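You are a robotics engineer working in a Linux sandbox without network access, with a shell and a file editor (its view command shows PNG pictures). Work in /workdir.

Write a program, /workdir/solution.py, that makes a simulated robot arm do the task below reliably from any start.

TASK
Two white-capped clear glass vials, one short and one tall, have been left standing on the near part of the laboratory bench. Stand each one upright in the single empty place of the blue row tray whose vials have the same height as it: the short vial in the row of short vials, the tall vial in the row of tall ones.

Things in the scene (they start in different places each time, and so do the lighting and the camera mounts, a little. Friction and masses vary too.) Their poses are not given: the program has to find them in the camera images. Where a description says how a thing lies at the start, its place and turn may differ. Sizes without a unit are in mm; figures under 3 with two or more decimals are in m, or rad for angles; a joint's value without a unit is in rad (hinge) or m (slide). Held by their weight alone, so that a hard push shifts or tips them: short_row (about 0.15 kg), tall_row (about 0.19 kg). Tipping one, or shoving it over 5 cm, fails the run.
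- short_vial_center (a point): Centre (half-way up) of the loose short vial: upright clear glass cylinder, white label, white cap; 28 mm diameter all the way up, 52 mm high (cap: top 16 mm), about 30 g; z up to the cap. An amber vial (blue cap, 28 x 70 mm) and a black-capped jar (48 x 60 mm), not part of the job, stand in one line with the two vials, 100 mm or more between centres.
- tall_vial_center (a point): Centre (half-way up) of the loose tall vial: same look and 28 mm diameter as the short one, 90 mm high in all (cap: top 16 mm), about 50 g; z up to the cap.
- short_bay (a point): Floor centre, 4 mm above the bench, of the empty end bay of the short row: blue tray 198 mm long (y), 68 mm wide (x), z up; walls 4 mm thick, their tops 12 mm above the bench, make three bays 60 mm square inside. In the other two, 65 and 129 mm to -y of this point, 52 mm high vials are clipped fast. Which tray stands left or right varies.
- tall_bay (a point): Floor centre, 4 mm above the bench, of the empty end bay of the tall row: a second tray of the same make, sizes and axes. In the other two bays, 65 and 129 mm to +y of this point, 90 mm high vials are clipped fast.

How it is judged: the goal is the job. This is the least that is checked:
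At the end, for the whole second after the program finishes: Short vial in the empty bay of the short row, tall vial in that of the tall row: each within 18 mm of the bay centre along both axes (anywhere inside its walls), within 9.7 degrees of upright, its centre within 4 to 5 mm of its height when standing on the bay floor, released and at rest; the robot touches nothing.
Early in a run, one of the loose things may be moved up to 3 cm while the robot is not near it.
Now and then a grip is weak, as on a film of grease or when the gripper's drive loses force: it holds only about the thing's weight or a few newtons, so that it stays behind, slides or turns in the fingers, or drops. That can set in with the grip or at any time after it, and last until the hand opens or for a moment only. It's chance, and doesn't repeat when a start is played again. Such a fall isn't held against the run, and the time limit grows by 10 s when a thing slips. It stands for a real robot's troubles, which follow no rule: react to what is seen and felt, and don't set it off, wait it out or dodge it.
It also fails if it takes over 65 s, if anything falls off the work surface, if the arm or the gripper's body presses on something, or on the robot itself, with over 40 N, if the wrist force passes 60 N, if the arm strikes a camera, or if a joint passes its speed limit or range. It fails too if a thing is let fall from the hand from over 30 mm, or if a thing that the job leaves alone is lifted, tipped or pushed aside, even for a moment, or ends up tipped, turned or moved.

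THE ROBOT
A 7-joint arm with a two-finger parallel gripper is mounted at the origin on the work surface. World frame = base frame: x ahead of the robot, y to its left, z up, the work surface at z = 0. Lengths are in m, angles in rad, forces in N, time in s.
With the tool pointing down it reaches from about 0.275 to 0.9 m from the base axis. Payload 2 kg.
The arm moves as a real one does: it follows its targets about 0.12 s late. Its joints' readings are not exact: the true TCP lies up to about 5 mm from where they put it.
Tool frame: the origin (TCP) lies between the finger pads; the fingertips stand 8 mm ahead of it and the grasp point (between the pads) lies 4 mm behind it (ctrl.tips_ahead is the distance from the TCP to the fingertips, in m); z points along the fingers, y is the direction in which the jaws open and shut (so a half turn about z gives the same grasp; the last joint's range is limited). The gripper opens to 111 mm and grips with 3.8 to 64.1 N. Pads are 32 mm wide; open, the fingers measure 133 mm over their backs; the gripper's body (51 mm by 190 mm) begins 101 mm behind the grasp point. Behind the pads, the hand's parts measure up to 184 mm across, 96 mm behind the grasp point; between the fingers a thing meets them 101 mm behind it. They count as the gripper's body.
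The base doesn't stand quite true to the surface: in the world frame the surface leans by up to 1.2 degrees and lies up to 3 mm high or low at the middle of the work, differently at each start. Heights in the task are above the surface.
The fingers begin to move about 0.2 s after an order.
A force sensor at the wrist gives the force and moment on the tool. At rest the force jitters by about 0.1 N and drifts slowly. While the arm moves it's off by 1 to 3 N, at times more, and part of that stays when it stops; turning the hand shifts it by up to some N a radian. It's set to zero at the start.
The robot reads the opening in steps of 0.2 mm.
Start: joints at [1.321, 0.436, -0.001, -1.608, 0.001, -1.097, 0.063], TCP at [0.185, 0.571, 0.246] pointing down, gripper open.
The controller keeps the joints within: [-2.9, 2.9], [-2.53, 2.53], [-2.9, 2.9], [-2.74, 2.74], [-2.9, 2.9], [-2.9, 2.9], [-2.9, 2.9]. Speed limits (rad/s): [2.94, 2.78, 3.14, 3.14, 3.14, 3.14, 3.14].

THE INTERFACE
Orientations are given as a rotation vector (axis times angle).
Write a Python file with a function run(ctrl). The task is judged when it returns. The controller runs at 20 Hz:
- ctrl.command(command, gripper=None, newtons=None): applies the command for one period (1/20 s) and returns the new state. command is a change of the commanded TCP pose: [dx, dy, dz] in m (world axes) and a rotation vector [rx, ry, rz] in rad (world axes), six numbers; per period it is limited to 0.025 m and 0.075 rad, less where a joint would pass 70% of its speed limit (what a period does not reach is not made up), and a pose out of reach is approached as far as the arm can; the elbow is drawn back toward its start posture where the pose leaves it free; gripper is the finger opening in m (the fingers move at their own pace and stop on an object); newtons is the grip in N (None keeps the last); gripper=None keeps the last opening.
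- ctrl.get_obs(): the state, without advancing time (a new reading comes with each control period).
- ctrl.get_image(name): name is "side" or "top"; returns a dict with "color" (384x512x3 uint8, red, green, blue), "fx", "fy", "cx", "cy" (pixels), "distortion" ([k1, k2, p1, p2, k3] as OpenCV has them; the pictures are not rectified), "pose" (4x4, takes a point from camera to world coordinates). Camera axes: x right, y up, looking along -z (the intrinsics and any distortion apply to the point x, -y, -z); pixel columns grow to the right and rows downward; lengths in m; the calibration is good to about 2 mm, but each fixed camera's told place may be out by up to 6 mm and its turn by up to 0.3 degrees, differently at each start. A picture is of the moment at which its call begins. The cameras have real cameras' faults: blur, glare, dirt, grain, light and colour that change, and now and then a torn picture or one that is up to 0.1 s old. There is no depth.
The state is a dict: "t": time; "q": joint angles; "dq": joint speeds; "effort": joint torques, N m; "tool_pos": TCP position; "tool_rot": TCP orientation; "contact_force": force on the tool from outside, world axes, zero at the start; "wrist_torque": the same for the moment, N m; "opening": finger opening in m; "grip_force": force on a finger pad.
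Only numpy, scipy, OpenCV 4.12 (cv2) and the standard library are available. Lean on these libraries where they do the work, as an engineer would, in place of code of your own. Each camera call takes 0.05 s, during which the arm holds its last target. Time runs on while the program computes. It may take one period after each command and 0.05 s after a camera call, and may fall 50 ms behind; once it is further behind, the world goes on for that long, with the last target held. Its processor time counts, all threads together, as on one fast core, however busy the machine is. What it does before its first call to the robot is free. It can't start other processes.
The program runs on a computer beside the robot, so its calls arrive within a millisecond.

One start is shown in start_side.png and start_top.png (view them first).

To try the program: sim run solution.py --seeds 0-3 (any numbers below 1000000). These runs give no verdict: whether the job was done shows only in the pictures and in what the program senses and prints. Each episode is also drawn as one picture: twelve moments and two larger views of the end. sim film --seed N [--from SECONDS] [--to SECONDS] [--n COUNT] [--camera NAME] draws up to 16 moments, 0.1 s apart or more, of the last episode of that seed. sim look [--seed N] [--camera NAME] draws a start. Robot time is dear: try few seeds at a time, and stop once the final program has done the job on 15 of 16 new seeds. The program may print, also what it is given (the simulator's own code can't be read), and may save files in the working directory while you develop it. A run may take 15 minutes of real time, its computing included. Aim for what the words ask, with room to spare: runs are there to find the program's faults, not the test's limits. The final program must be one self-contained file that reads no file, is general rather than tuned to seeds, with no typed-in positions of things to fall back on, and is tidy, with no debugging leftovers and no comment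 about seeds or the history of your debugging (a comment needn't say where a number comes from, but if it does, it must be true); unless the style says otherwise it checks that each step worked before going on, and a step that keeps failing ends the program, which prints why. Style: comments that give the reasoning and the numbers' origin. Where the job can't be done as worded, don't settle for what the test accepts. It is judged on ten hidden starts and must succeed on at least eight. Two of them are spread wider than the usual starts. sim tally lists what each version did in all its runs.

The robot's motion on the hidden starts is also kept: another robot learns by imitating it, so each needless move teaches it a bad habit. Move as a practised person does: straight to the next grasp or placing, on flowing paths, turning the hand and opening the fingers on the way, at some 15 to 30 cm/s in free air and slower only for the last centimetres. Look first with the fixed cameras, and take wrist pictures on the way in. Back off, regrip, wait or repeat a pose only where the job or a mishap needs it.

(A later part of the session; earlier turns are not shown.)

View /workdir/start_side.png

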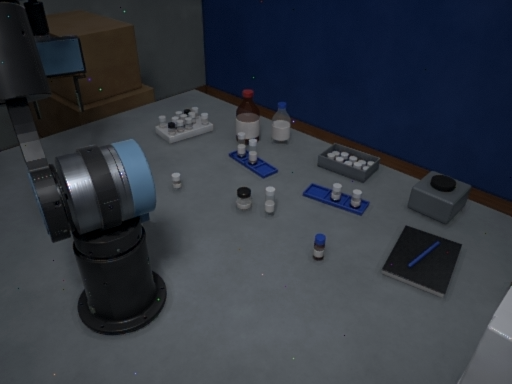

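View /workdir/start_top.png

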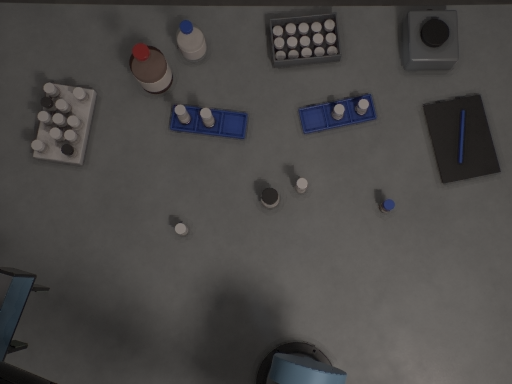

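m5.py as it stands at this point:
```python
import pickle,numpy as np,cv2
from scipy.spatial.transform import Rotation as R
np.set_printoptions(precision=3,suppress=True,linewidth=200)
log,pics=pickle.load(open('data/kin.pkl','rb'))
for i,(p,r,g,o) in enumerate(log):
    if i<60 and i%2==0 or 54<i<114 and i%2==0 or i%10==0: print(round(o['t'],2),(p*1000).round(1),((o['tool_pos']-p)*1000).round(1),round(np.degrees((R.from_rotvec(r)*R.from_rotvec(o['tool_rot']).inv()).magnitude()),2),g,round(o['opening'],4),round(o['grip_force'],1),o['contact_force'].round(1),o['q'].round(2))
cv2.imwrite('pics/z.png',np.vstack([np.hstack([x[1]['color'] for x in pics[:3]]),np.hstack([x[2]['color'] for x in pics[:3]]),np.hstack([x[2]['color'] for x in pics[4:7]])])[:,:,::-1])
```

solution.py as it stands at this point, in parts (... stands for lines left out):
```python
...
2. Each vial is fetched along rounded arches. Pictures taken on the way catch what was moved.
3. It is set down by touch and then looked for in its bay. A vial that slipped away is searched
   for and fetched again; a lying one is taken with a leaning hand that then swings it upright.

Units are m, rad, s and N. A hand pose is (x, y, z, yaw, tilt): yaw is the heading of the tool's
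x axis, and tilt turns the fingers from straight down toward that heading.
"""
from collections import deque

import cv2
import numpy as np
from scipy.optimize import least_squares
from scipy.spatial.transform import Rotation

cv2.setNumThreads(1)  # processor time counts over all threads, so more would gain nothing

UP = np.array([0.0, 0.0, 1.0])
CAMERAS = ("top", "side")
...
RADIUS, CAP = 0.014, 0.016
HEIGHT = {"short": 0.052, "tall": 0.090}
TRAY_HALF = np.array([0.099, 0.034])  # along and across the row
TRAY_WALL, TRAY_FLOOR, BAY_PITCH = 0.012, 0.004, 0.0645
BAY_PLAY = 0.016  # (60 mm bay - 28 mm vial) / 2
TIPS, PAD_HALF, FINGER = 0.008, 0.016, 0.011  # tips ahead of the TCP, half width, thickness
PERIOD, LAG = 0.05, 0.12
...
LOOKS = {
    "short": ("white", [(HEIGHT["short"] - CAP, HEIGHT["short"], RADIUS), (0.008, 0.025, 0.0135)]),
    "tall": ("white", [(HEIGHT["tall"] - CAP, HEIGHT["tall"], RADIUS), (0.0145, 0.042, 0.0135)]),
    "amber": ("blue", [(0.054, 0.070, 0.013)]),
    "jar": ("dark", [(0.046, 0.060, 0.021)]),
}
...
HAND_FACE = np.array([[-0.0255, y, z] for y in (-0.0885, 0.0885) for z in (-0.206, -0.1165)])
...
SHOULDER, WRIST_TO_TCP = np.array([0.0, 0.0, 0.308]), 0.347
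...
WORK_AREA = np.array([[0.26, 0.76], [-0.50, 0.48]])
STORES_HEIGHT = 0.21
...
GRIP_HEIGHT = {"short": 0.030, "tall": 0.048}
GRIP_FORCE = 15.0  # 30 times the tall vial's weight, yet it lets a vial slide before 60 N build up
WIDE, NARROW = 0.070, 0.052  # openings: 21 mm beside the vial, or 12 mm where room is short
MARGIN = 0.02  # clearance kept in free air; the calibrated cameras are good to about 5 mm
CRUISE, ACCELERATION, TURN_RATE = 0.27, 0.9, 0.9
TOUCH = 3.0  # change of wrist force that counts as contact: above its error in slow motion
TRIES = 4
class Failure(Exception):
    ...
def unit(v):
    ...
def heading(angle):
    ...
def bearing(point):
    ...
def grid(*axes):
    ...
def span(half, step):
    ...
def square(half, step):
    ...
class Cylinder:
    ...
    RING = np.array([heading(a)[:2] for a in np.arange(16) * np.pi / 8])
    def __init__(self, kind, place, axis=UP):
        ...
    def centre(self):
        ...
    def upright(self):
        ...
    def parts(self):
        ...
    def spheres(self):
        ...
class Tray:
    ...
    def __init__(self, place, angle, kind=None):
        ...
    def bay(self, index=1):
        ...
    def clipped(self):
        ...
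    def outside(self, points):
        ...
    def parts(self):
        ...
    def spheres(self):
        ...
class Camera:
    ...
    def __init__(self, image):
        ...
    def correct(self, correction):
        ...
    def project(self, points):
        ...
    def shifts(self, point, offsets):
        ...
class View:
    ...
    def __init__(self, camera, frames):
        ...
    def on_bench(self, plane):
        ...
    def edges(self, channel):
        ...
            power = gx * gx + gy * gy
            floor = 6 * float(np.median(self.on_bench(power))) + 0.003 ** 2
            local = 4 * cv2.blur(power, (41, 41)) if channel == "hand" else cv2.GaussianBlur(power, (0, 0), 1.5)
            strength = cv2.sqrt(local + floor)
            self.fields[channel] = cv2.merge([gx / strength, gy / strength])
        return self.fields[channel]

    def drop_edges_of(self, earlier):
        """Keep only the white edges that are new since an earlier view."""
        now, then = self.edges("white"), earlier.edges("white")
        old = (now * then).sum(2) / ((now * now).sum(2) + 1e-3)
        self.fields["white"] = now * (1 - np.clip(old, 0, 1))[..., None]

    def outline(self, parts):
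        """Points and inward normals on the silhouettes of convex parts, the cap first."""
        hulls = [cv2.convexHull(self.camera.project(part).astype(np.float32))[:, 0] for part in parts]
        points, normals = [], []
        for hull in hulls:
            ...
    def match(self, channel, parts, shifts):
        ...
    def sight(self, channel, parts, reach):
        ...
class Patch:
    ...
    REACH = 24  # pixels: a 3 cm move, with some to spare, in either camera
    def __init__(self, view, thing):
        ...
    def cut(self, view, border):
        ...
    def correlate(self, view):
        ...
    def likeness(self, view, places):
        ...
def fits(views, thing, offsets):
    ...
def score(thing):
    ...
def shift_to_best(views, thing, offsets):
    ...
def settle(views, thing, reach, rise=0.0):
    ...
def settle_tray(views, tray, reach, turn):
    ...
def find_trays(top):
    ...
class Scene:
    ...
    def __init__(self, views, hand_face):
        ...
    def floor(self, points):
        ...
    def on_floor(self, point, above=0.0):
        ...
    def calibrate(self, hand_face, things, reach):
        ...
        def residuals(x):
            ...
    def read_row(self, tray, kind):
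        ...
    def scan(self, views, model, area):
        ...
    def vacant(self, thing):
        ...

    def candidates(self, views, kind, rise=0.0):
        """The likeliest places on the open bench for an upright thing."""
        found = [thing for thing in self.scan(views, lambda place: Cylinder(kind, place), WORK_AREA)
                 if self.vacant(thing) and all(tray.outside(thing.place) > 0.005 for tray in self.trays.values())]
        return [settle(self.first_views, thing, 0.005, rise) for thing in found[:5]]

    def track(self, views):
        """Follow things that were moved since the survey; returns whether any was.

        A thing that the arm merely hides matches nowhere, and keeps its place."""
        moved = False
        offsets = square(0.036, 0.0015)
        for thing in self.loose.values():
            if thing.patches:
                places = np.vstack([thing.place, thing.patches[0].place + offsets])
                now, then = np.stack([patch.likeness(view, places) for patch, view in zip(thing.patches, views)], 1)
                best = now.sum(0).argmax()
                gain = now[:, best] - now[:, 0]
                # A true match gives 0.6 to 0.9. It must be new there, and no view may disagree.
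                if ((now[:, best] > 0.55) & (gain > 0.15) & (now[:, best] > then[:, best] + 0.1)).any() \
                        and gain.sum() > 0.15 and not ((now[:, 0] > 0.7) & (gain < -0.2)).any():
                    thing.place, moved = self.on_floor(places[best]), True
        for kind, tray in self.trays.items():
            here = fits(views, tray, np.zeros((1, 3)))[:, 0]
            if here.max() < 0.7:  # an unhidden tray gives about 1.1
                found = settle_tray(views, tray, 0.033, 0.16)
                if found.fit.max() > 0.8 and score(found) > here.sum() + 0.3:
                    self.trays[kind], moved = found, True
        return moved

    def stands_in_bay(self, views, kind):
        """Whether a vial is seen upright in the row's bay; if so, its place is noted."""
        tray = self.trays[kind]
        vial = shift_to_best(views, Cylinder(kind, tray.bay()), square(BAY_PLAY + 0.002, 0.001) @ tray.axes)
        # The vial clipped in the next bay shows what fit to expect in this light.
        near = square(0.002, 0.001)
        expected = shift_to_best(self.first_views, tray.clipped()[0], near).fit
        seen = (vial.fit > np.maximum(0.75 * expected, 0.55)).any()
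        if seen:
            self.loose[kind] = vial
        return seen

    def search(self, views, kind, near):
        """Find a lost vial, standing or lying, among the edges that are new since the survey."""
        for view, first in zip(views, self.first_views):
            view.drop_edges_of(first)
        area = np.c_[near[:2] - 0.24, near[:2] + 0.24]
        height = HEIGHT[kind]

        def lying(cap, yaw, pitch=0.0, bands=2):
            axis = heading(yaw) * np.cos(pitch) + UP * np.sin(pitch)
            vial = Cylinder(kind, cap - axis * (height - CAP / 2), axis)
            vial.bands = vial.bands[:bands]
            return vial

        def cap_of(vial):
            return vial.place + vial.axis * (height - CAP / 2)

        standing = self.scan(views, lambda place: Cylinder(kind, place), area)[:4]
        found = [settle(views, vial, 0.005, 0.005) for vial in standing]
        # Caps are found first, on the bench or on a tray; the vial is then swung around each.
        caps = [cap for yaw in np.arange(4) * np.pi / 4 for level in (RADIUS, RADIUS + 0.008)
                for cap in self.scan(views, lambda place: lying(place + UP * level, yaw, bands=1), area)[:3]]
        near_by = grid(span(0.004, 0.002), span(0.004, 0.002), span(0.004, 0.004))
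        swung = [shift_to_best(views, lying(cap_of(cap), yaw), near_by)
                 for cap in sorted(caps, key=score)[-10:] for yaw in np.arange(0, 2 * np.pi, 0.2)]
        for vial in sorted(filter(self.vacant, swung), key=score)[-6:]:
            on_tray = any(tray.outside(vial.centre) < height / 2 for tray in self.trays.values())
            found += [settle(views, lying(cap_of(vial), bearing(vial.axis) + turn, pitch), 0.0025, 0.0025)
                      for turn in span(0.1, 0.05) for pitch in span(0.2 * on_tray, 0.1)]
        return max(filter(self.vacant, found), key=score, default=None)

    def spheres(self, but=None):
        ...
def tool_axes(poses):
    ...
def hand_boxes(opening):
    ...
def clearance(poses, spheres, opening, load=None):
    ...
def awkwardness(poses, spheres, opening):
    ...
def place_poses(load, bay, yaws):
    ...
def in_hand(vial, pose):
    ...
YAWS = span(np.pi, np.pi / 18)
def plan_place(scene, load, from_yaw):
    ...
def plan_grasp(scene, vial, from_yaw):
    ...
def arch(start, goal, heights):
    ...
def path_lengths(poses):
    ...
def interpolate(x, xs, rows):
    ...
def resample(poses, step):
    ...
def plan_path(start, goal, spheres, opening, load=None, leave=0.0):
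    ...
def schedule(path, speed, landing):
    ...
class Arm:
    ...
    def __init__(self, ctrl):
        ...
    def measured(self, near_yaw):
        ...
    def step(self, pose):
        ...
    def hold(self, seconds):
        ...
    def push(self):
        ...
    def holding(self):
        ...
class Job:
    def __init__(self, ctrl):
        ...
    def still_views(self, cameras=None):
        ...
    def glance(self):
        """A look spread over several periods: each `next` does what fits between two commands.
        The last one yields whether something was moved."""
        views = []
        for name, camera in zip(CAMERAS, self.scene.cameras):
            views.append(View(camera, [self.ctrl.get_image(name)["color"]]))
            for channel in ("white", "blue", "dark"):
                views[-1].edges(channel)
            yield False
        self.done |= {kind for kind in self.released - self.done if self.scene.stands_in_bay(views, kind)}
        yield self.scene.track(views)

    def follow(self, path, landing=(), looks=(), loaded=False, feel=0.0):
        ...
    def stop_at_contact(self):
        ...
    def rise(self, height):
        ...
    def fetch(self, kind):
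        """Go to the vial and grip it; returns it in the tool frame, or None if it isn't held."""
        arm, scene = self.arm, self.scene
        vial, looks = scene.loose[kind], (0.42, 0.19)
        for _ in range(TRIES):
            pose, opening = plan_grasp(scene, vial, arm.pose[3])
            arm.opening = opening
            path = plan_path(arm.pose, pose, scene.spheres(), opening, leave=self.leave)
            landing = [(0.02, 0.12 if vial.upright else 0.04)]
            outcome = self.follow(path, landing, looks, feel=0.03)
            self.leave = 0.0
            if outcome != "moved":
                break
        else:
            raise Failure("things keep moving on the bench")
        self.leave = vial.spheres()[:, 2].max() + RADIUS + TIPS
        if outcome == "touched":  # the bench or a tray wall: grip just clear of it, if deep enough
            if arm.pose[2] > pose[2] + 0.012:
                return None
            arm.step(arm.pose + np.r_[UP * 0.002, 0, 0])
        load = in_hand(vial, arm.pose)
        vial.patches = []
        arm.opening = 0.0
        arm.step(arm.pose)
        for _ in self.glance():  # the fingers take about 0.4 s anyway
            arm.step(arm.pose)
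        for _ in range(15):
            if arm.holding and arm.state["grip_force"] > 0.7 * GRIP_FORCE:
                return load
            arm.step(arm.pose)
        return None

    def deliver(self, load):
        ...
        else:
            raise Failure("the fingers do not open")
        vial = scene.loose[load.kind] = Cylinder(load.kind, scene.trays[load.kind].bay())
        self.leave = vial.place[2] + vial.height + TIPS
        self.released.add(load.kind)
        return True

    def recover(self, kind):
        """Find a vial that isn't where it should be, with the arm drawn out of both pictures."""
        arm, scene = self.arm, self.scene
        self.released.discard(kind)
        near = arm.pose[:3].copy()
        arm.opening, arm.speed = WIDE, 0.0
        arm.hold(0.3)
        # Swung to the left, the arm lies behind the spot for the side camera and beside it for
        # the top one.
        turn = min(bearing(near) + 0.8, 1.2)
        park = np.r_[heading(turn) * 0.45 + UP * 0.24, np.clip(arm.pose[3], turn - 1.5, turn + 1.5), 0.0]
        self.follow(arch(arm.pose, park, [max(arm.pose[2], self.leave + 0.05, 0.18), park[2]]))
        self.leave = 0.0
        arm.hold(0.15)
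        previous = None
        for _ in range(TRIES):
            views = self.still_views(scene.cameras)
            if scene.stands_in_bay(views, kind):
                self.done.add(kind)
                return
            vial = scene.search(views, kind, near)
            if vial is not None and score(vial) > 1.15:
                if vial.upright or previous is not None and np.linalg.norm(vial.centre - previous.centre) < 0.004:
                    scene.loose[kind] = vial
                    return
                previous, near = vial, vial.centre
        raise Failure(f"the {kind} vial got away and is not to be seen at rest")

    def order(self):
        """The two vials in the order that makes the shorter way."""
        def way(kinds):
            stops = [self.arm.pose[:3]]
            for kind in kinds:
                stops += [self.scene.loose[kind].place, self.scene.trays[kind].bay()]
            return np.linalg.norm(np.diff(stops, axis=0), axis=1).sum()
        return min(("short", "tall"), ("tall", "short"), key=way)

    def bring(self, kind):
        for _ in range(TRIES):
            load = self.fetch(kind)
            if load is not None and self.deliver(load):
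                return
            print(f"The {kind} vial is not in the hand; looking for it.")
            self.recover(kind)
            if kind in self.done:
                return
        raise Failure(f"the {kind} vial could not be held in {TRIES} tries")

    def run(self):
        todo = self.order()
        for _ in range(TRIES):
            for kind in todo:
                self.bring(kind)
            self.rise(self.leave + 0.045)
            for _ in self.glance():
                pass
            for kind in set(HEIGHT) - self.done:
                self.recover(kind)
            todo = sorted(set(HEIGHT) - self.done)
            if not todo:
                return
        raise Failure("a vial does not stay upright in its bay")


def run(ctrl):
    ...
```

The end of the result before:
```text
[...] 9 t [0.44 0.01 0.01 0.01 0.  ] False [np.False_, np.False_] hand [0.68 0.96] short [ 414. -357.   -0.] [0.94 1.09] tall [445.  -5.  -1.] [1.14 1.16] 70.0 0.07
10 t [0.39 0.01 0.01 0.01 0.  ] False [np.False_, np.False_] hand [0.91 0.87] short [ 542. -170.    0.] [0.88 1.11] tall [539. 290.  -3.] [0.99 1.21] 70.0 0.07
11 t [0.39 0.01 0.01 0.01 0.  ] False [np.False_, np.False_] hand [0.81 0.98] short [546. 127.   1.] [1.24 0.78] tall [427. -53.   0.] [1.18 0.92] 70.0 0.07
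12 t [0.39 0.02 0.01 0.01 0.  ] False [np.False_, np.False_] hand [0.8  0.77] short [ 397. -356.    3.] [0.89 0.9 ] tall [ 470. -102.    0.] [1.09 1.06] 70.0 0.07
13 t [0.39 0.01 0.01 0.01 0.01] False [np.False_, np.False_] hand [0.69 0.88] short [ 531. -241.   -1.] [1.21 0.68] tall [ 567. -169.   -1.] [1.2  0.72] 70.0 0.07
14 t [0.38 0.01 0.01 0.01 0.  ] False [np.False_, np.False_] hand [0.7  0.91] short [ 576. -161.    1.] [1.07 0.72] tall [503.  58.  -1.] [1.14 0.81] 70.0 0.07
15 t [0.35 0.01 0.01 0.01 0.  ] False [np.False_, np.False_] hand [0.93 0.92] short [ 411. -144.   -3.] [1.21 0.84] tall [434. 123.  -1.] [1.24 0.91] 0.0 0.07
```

```bash
cd /workdir; python3 - <<'E'
s=open('solution.py').read()
def rep(a,b):
    global s
    assert s.count(a)==1,a
    s=s.replace(a,b)
rep('''    def drop_edges_of(self, earlier):
        """Keep only the white edges that are new since an earlier view."""
        now, then = self.edges("white"), earlier.edges("white")
        old = (now * then).sum(2) / ((now * now).sum(2) + 1e-3)
        self.fields["white"] = now * (1 - np.clip(old, 0, 1))[..., None]
''','''    def new_since(self, earlier):
        """This view with only those white edges that an earlier one did not have."""
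        now, then = self.edges("white"), earlier.edges("white")
        old = (now * then).sum(2) / ((now * now).sum(2) + 1e-3)
        view = copy(self)
        view.fields = {"white": now * (1 - np.clip(old, 0, 1))[..., None]}
        return view

    def blue_at(self, point):
        return cv2.getRectSubPix(self.blue, (3, 3), self.camera.project(point)[0].tolist()).mean()
''')
rep("from collections import deque\n","from collections import deque\nfrom copy import copy\n")
rep('''        for view, first in zip(views, self.first_views):
            view.drop_edges_of(first)
''','''        views = [view.new_since(first) for view, first in zip(views, self.first_views)]
''')
rep('''        seen = (vial.fit > np.maximum(0.75 * expected, 0.55)).any()
''','''        # Grain and the bay's walls can mimic a faint outline, but they leave the floor blue.
        label = vial.place + UP * (vial.bands[1][0] + 0.004)
        covered = [view.blue_at(label) < 0.5 * first.blue_at(label) for view, first in zip(views, self.first_views)]
        seen = ((vial.fit > np.maximum(0.7 * expected, 0.5)) & covered).any()
''')
a=s.index("    def track(self, views)");b=s.index("        for kind, tray in self.trays.items():\n            here")
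s=s[:a]+'''    def refind(self, views, thing):
        """Where a thing stands within 36 mm of where it was first seen; None if it doesn't show."""
        places = np.vstack([thing.place, thing.patches[0].place + square(0.036, 0.0015)])
        now, then = np.stack([patch.likeness(view, places) for patch, view in zip(thing.patches, views)], 1)
        best = now.sum(0).argmax()
        gain = now[:, best] - now[:, 0]
        # A true match gives 0.6 to 0.9. A new place must not have matched before, as a neighbour
        # of the same look would, and the other view must not still show the old place.
        if (((now[:, best] > 0.55) & (gain > 0.15) & (now[:, best] > then[:, best] + 0.1)).any()
                and gain.sum() > 0.15 and not ((now[:, 0] > 0.7) & (gain < -0.2)).any()):
            return self.on_floor(places[best])
        return thing.place if now[:, 0].max() > 0.55 else None

    def track(self, views):
        """Follow things that were moved; returns whether any was. A hidden one keeps its place."""
        moved = False
        for thing in self.loose.values():
            place = self.refind(views, thing) if thing.patches else None
            if place is not None and np.linalg.norm(place - thing.place) > 0.002:
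                thing.place, moved = place, True
'''+s[b:]
rep('''        load = in_hand(vial, arm.pose)
        vial.patches = []
''','''        load = in_hand(scene.loose.pop(kind), arm.pose)
''')
rep('''        if outcome == "touched":  # the bench or a tray wall: grip just clear of it, if deep enough
            if arm.pose[2] > pose[2] + 0.012:
                return None
''','''        if outcome == "touched":  # the bench or a tray wall: grip just clear of it
''')
a=s.index("    def recover(self, kind)");b=s.index("    def order(self)")
s=s[:a]+'''    def stayed_behind(self, vial):
        """After a failed grip: open, clear the vial's top and look whether it still stands there."""
        arm, scene = self.arm, self.scene
        arm.opening, arm.speed = WIDE, 0.0
        arm.hold(0.3)
        if not vial.patches or np.linalg.norm((arm.pose[:3] - vial.place)[:2]) > 0.03:
            return False
        self.rise(self.leave + 0.035)
        place = scene.refind(self.still_views(scene.cameras), vial)
        if place is not None:
            vial.place, scene.loose[vial.kind] = place, vial
        return place is not None

    def recover(self, kind, near):
        """Find a vial that went astray near a point, with the arm drawn out of both pictures."""
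        arm, scene = self.arm, self.scene
        self.released.discard(kind)
        # Swung to the left, the arm lies behind the spot for the side camera and beside it for
        # the top one.
        turn = min(bearing(near) + 0.8, 1.2)
        park = np.r_[heading(turn) * 0.45 + UP * 0.24, np.clip(arm.pose[3], turn - 1.5, turn + 1.5), 0.0]
        self.follow(arch(arm.pose, park, [max(arm.pose[2], self.leave + 0.05, 0.18), park[2]]))
        self.leave = 0.0
        previous = None
        for _ in range(TRIES):
            views = self.still_views(scene.cameras)
            if scene.stands_in_bay(views, kind):
                self.done.add(kind)
                return
            vial = scene.search(views, kind, near)
            if vial is not None and score(vial) > 1.15:
                if vial.upright:
                    vial.patches = [Patch(view, vial) for view in views]
                if vial.upright or previous is not None and np.linalg.norm(vial.centre - previous.centre) < 0.004:
                    scene.loose[kind] = vial
                    return
                previous, near = vial, vial.centre
        raise Failure(f"the {kind} vial got away and is not to be seen at rest")

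'''+s[b:]
rep('''            load = self.fetch(kind)
            if''','''            vial = self.scene.loose[kind]
            load = self.fetch(kind)
            if''')
rep('''            self.recover(kind)
            if kind in''','''            if not self.stayed_behind(vial):
                self.recover(kind, self.arm.pose[:3])
            if kind in''')
rep("                self.recover(kind)\n","                self.recover(kind, self.scene.trays[kind].bay())\n")
open('solution.py','w').write(s)
E
cat > dev.py <<'E'
import sys,pickle,time,traceback,importlib.util
import numpy as np
spec=importlib.util.spec_from_file_location('solution','/workdir/solution.py');S=importlib.util.module_from_spec(spec);sys.modules['solution']=S;spec.loader.exec_module(S)
np.set_printoptions(precision=2,suppress=True,linewidth=200)
class Spy:
    def __init__(s,c): s.c=c;s.log=[];s.pics=[];s.tips_ahead=c.tips_ahead;s.hook=None
    def get_obs(s): return s.c.get_obs()
    def command(s,cmd,gripper=None,newtons=None):
        if s.hook: gripper=s.hook(s,gripper)
        o=s.c.command(cmd,gripper=gripper,newtons=newtons);s.log.append((np.array(cmd),gripper,o));return o
    def get_image(s,n):
        o=s.c.get_obs();im=s.c.get_image(n);s.pics.append((n,o,im));return im
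def instrument(spy):
    def wrap(cls,name,fmt):
        f=getattr(cls,name);f=getattr(f,'orig',f)
        def g(self,*a,**k):
            r=f(self,*a,**k);m=fmt(self,a,r)
            if m: print('%.2f'%spy.get_obs()['t'],name,m)
            return r
        g.orig=f;setattr(cls,name,g)
    wrap(S.Job,'follow',lambda j,a,r:f"{r} pose {(j.arm.pose[:3]*1000).round()} {np.degrees(j.arm.pose[3:]).round()} end-dz {(j.arm.pose[2]-a[0][-1,2])*1000:.1f} zmax {a[0][:,2].max():.3f}")
    wrap(S.Scene,'track',lambda s,a,r:r and str({k:(t.place*1000).round()[:2] for k,t in s.loose.items()})+str({k:(t.place*1000).round()[:2] for k,t in s.trays.items()}))
    wrap(S.Scene,'stands_in_bay',lambda s,a,r:f"{a[1]} {r} "+(f"{s.loose[a[1]].fit} off {((s.loose[a[1]].place-s.trays[a[1]].bay())*1000).round()}" if r else ''))
    wrap(S.Scene,'search',lambda s,a,r:f"{(r.place*1000).round()} {r.axis} {r.fit}" if r else 'None')
    wrap(S.Scene,'__init__',lambda s,a,r:' '.join(f"{k} {(t.place*1000).round()[:2]} {t.fit}" for k,t in s.loose.items()))
def run(ctrl,hook=None):
    spy=Spy(ctrl);spy.hook=hook;instrument(spy)
    try: S.run(spy)
    except Exception: traceback.print_exc(file=sys.stdout)
    f='/workdir/data/r_%d.pkl'%time.time_ns();print(f);pickle.dump((spy.log,spy.pics),open(f,'wb'))
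E
python3 tv.py | cut -c1-80; sim run dev.py --seeds 0-2
```

```text
0 t [0.55 0.03 0.02 0.01 0.  ] False [np.False_, np.False_] hand [0.87 0.91] sho
1 t [0.51 0.02 0.02 0.01 0.01] False [np.False_, np.False_] hand [0.67 0.87] sho
2 t [0.63 0.03 0.02 0.02 0.01] False [np.False_, np.False_] hand [0.6  0.83] sho
3 t [0.61 0.02 0.02 0.01 0.01] False [np.False_, np.False_] hand [0.77 0.74] sho
4 t [0.57 0.02 0.02 0.02 0.  ] False [np.False_, np.False_] hand [0.85 0.88] sho
5 t [0.49 0.02 0.02 0.02 0.  ] False [np.False_, np.False_] hand [0.97 1.05] sho
6 t [0.51 0.02 0.02 0.01 0.01] False [np.False_, np.False_] hand [0.74 0.95] sho
7 t [0.6  0.02 0.02 0.01 0.  ] False [np.False_, np.False_] hand [0.78 0.82] sho
8 t [0.59 0.02 0.02 0.02 0.  ] False [np.False_, np.False_] hand [0.91 1.  ] sho
9 t [0.58 0.02 0.02 0.01 0.  ] False [np.False_, np.False_] hand [0.68 0.96] sho
10 t [0.57 0.02 0.02 0.01 0.01] False [np.False_, np.False_] hand [0.91 0.87] sh
11 t [0.55 0.02 0.02 0.02 0.  ] False [np.False_, np.False_] hand [0.81 0.98] sh
12 t [0.57 0.02 0.02 0.01 0.  ] False [np.False_, np.False_] hand [0.8  0.77] sh
13 t [0.62 0.02 0.02 0.01 0.01] False [np.False_, np.False_] hand [0.69 0.88] sh
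14 t [0.59 0.02 0.02 0.01 0.01] False [np.False_, np.False_] hand [0.7  0.91] sh
15 t [0.59 0.02 0.02 0.01 0.01] False [np.False_, np.False_] hand [0.93 0.92] sh
seed 0: ran (13.61 s, 0.26 s of it while the program computed)
  peaks (forces smoothed over 0.04 s; joint_speed as a share of its limit): {'wrist_N': 25.21, 'joint_speed': 0.28}
  printed:
    0.56 __init__ amber [424. -95.] [1.28 1.17] jar [421. 280.] [1.23 1.32] short [ 526. -215.] [1.19 0.77] tall [424.  85.] [1.15 0.74]
    3.26 follow arrived pose [424.  85.  49.] [70.  0.] end-dz 0.0 zmax 0.246
    5.21 track {'amber': array([424., -95.]), 'jar': array([421., 280.]), 'short': array([ 526., -215.])}{'short': array([533., 228.]), 'tall': array([628., -35.])}
    5.21 follow moved pose [627. -93. 187.] [70.  0.] end-dz 143.4 zmax 0.195
    6.26 follow touched pose [635. -99.  52.] [70.  0.] end-dz 8.2 zmax 0.187
    7.21 stands_in_bay tall True [0.24 0.87] off [-3.  3.  0.]
    7.91 follow arrived pose [ 526. -215.   28.] [70.  0.] end-dz 0.0 zmax 0.117
    11.36 follow touched pose [549. 291.  39.] [70.  0.] end-dz 11.2 zmax 0.143
    12.21 follow arrived pose [549. 291. 110.] [70.  0.] end-dz 0.0 zmax 0.110
    12.31 stands_in_bay short True [1.06 0.6 ] off [-2. -0.  0.]
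    The short vial is seen standing in its bay, 2 mm from the centre.
    The tall vial is seen standing in its bay, 4 mm from the centre.
    /workdir/data/r_1799215472513091101.pkl
seed 1: ran (14.02 s, 0.33 s of it while the program computed)
  peaks (forces smoothed over 0.04 s; joint_speed as a share of its limit): {'wrist_N': 24.81, 'joint_speed': 0.3}
  printed:
    0.62 __init__ amber [468. 212.] [1.28 1.16] jar [467.  86.] [1.34 1.29] short [496. -24.] [1.25 0.9 ] tall [ 536. -334.] [1.17 0.98]
    3.73 follow arrived pose [496. -24.  30.] [70.  0.] end-dz 0.0 zmax 0.246
    5.92 follow touched pose [676. -62.  31.] [70.  0.] end-dz 7.0 zmax 0.100
    7.33 stands_in_bay short True [1.17 0.9 ] off [-5.  2.  0.]
    8.03 follow arrived pose [ 536. -334.   48.] [70.  0.] end-dz 0.0 zmax 0.107
    11.68 follow touched pose [694. 102.  49.] [60.  0.] end-dz 7.1 zmax 0.168
    12.62 follow arrived pose [694. 102. 145.] [60.  0.] end-dz 0.0 zmax 0.145
    12.72 stands_in_bay tall True [0.72 1.03] off [-7. -4.  0.]
    The short vial is seen standing in its bay, 5 mm from the centre.
    The tall vial is seen standing in its bay, 8 mm from the centre.
    /workdir/data/r_1799215474098096857.pkl
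seed 2: ran (14.22 s, 0.32 s of it while the program computed)
  peaks (forces smoothed over 0.04 s; joint_speed as a share of its limit): {'wrist_N': 21.04, 'joint_speed': 0.24}
  printed:
    0.62 __init__ amber [ 440. -270.] [1.26 1.18] jar [482.  68.] [1.29 1.3 ] short [509.  -1.] [1.21 0.7 ] tall [507. 225.] [1.1 0.6]
    2.32 track {'amber': array([ 440., -270.]), 'jar': array([482.,  68.]), 'short': array([509.,  -1.]), 'tall': array([518., 253.])}{'short': array([636., 215.]), 'tall': array([ 601., -133.])}
    2.32 follow moved pose [458. 278. 146.] [70. -0.] end-dz 96.6 zmax 0.246
    3.12 follow arrived pose [518. 253.  50.] [70.  0.] end-dz 0.0 zmax 0.147
    7.07 follow touched pose [ 586. -195.   49.] [70.  0.] end-dz 4.5 zmax 0.214
    8.37 stands_in_bay tall True [0.86 0.87] off [-2. -1.  0.]
    9.12 follow arrived pose [509.  -1.  31.] [80.  0.] end-dz 0.0 zmax 0.143
    11.97 follow touched pose [649. 278.  38.] [80.  0.] end-dz 10.3 zmax 0.147
    12.82 follow arrived pose [649. 278. 111.] [80.  0.] end-dz 0.0 zmax 0.111
    12.92 stands_in_bay short True [0.99 0.37] off [ 3. -3.  0.]
    The short vial is seen standing in its bay, 4 mm from the centre.
    The tall vial is seen standing in its bay, 3 mm from the centre.
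    /workdir/data/r_1799215475722729958.pkl
seed 0 drawn, picture: /workdir/pics/film_20_0.png
seed 1 drawn, picture: /workdir/pics/film_20_1.png
seed 2 drawn, picture: /workdir/pics/film_20_2.png
3 run
```

View /workdir/pics/film_20_0.png

```bash
cd /workdir; cat > pl.py <<'E'
import pickle,sys,glob,numpy as np,cv2
def plot(f):
    log,pics=pickle.load(open(f,'rb'))
    t=np.array([o['t'] for *_,o in log]);P=np.array([o['tool_pos'] for *_,o in log]);v=np.linalg.norm(np.gradient(P,t,axis=0),axis=1)
    im=np.full((420,1600,3),255,np.uint8);T=max(t[-1],14)
    for y,c in((v/.4,(0,0,0)),(P[:,2]/.4,(255,0,0)),(np.array([o['opening'] for *_,o in log])/.4,(0,160,0)),(np.array([o['contact_force'][2] for *_,o in log])/40+.1,(0,0,255)),(np.array([o['grip_force'] for *_,o in log])/40,(200,0,200))):
        cv2.polylines(im,[np.c_[t/T*1590,410-y*400].astype(np.int32)],False,c,1,cv2.LINE_AA)
    for n,o,_ in pics: cv2.circle(im,(int(o['t']/T*1590),8),2,(0,0,0),-1)
    for k in range(int(T)+1):cv2.putText(im,str(k),(int(k/T*1590),419),0,.4,(0,0,0))
    return im
if __name__=='__main__':
  n=int(sys.argv[1]);cv2.imwrite('pics/z.png',np.vstack([plot(f) for f in sorted(glob.glob('data/r_*'))[-n:]]))
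E
python3 pl.py 3
```

View /workdir/pics/z.png

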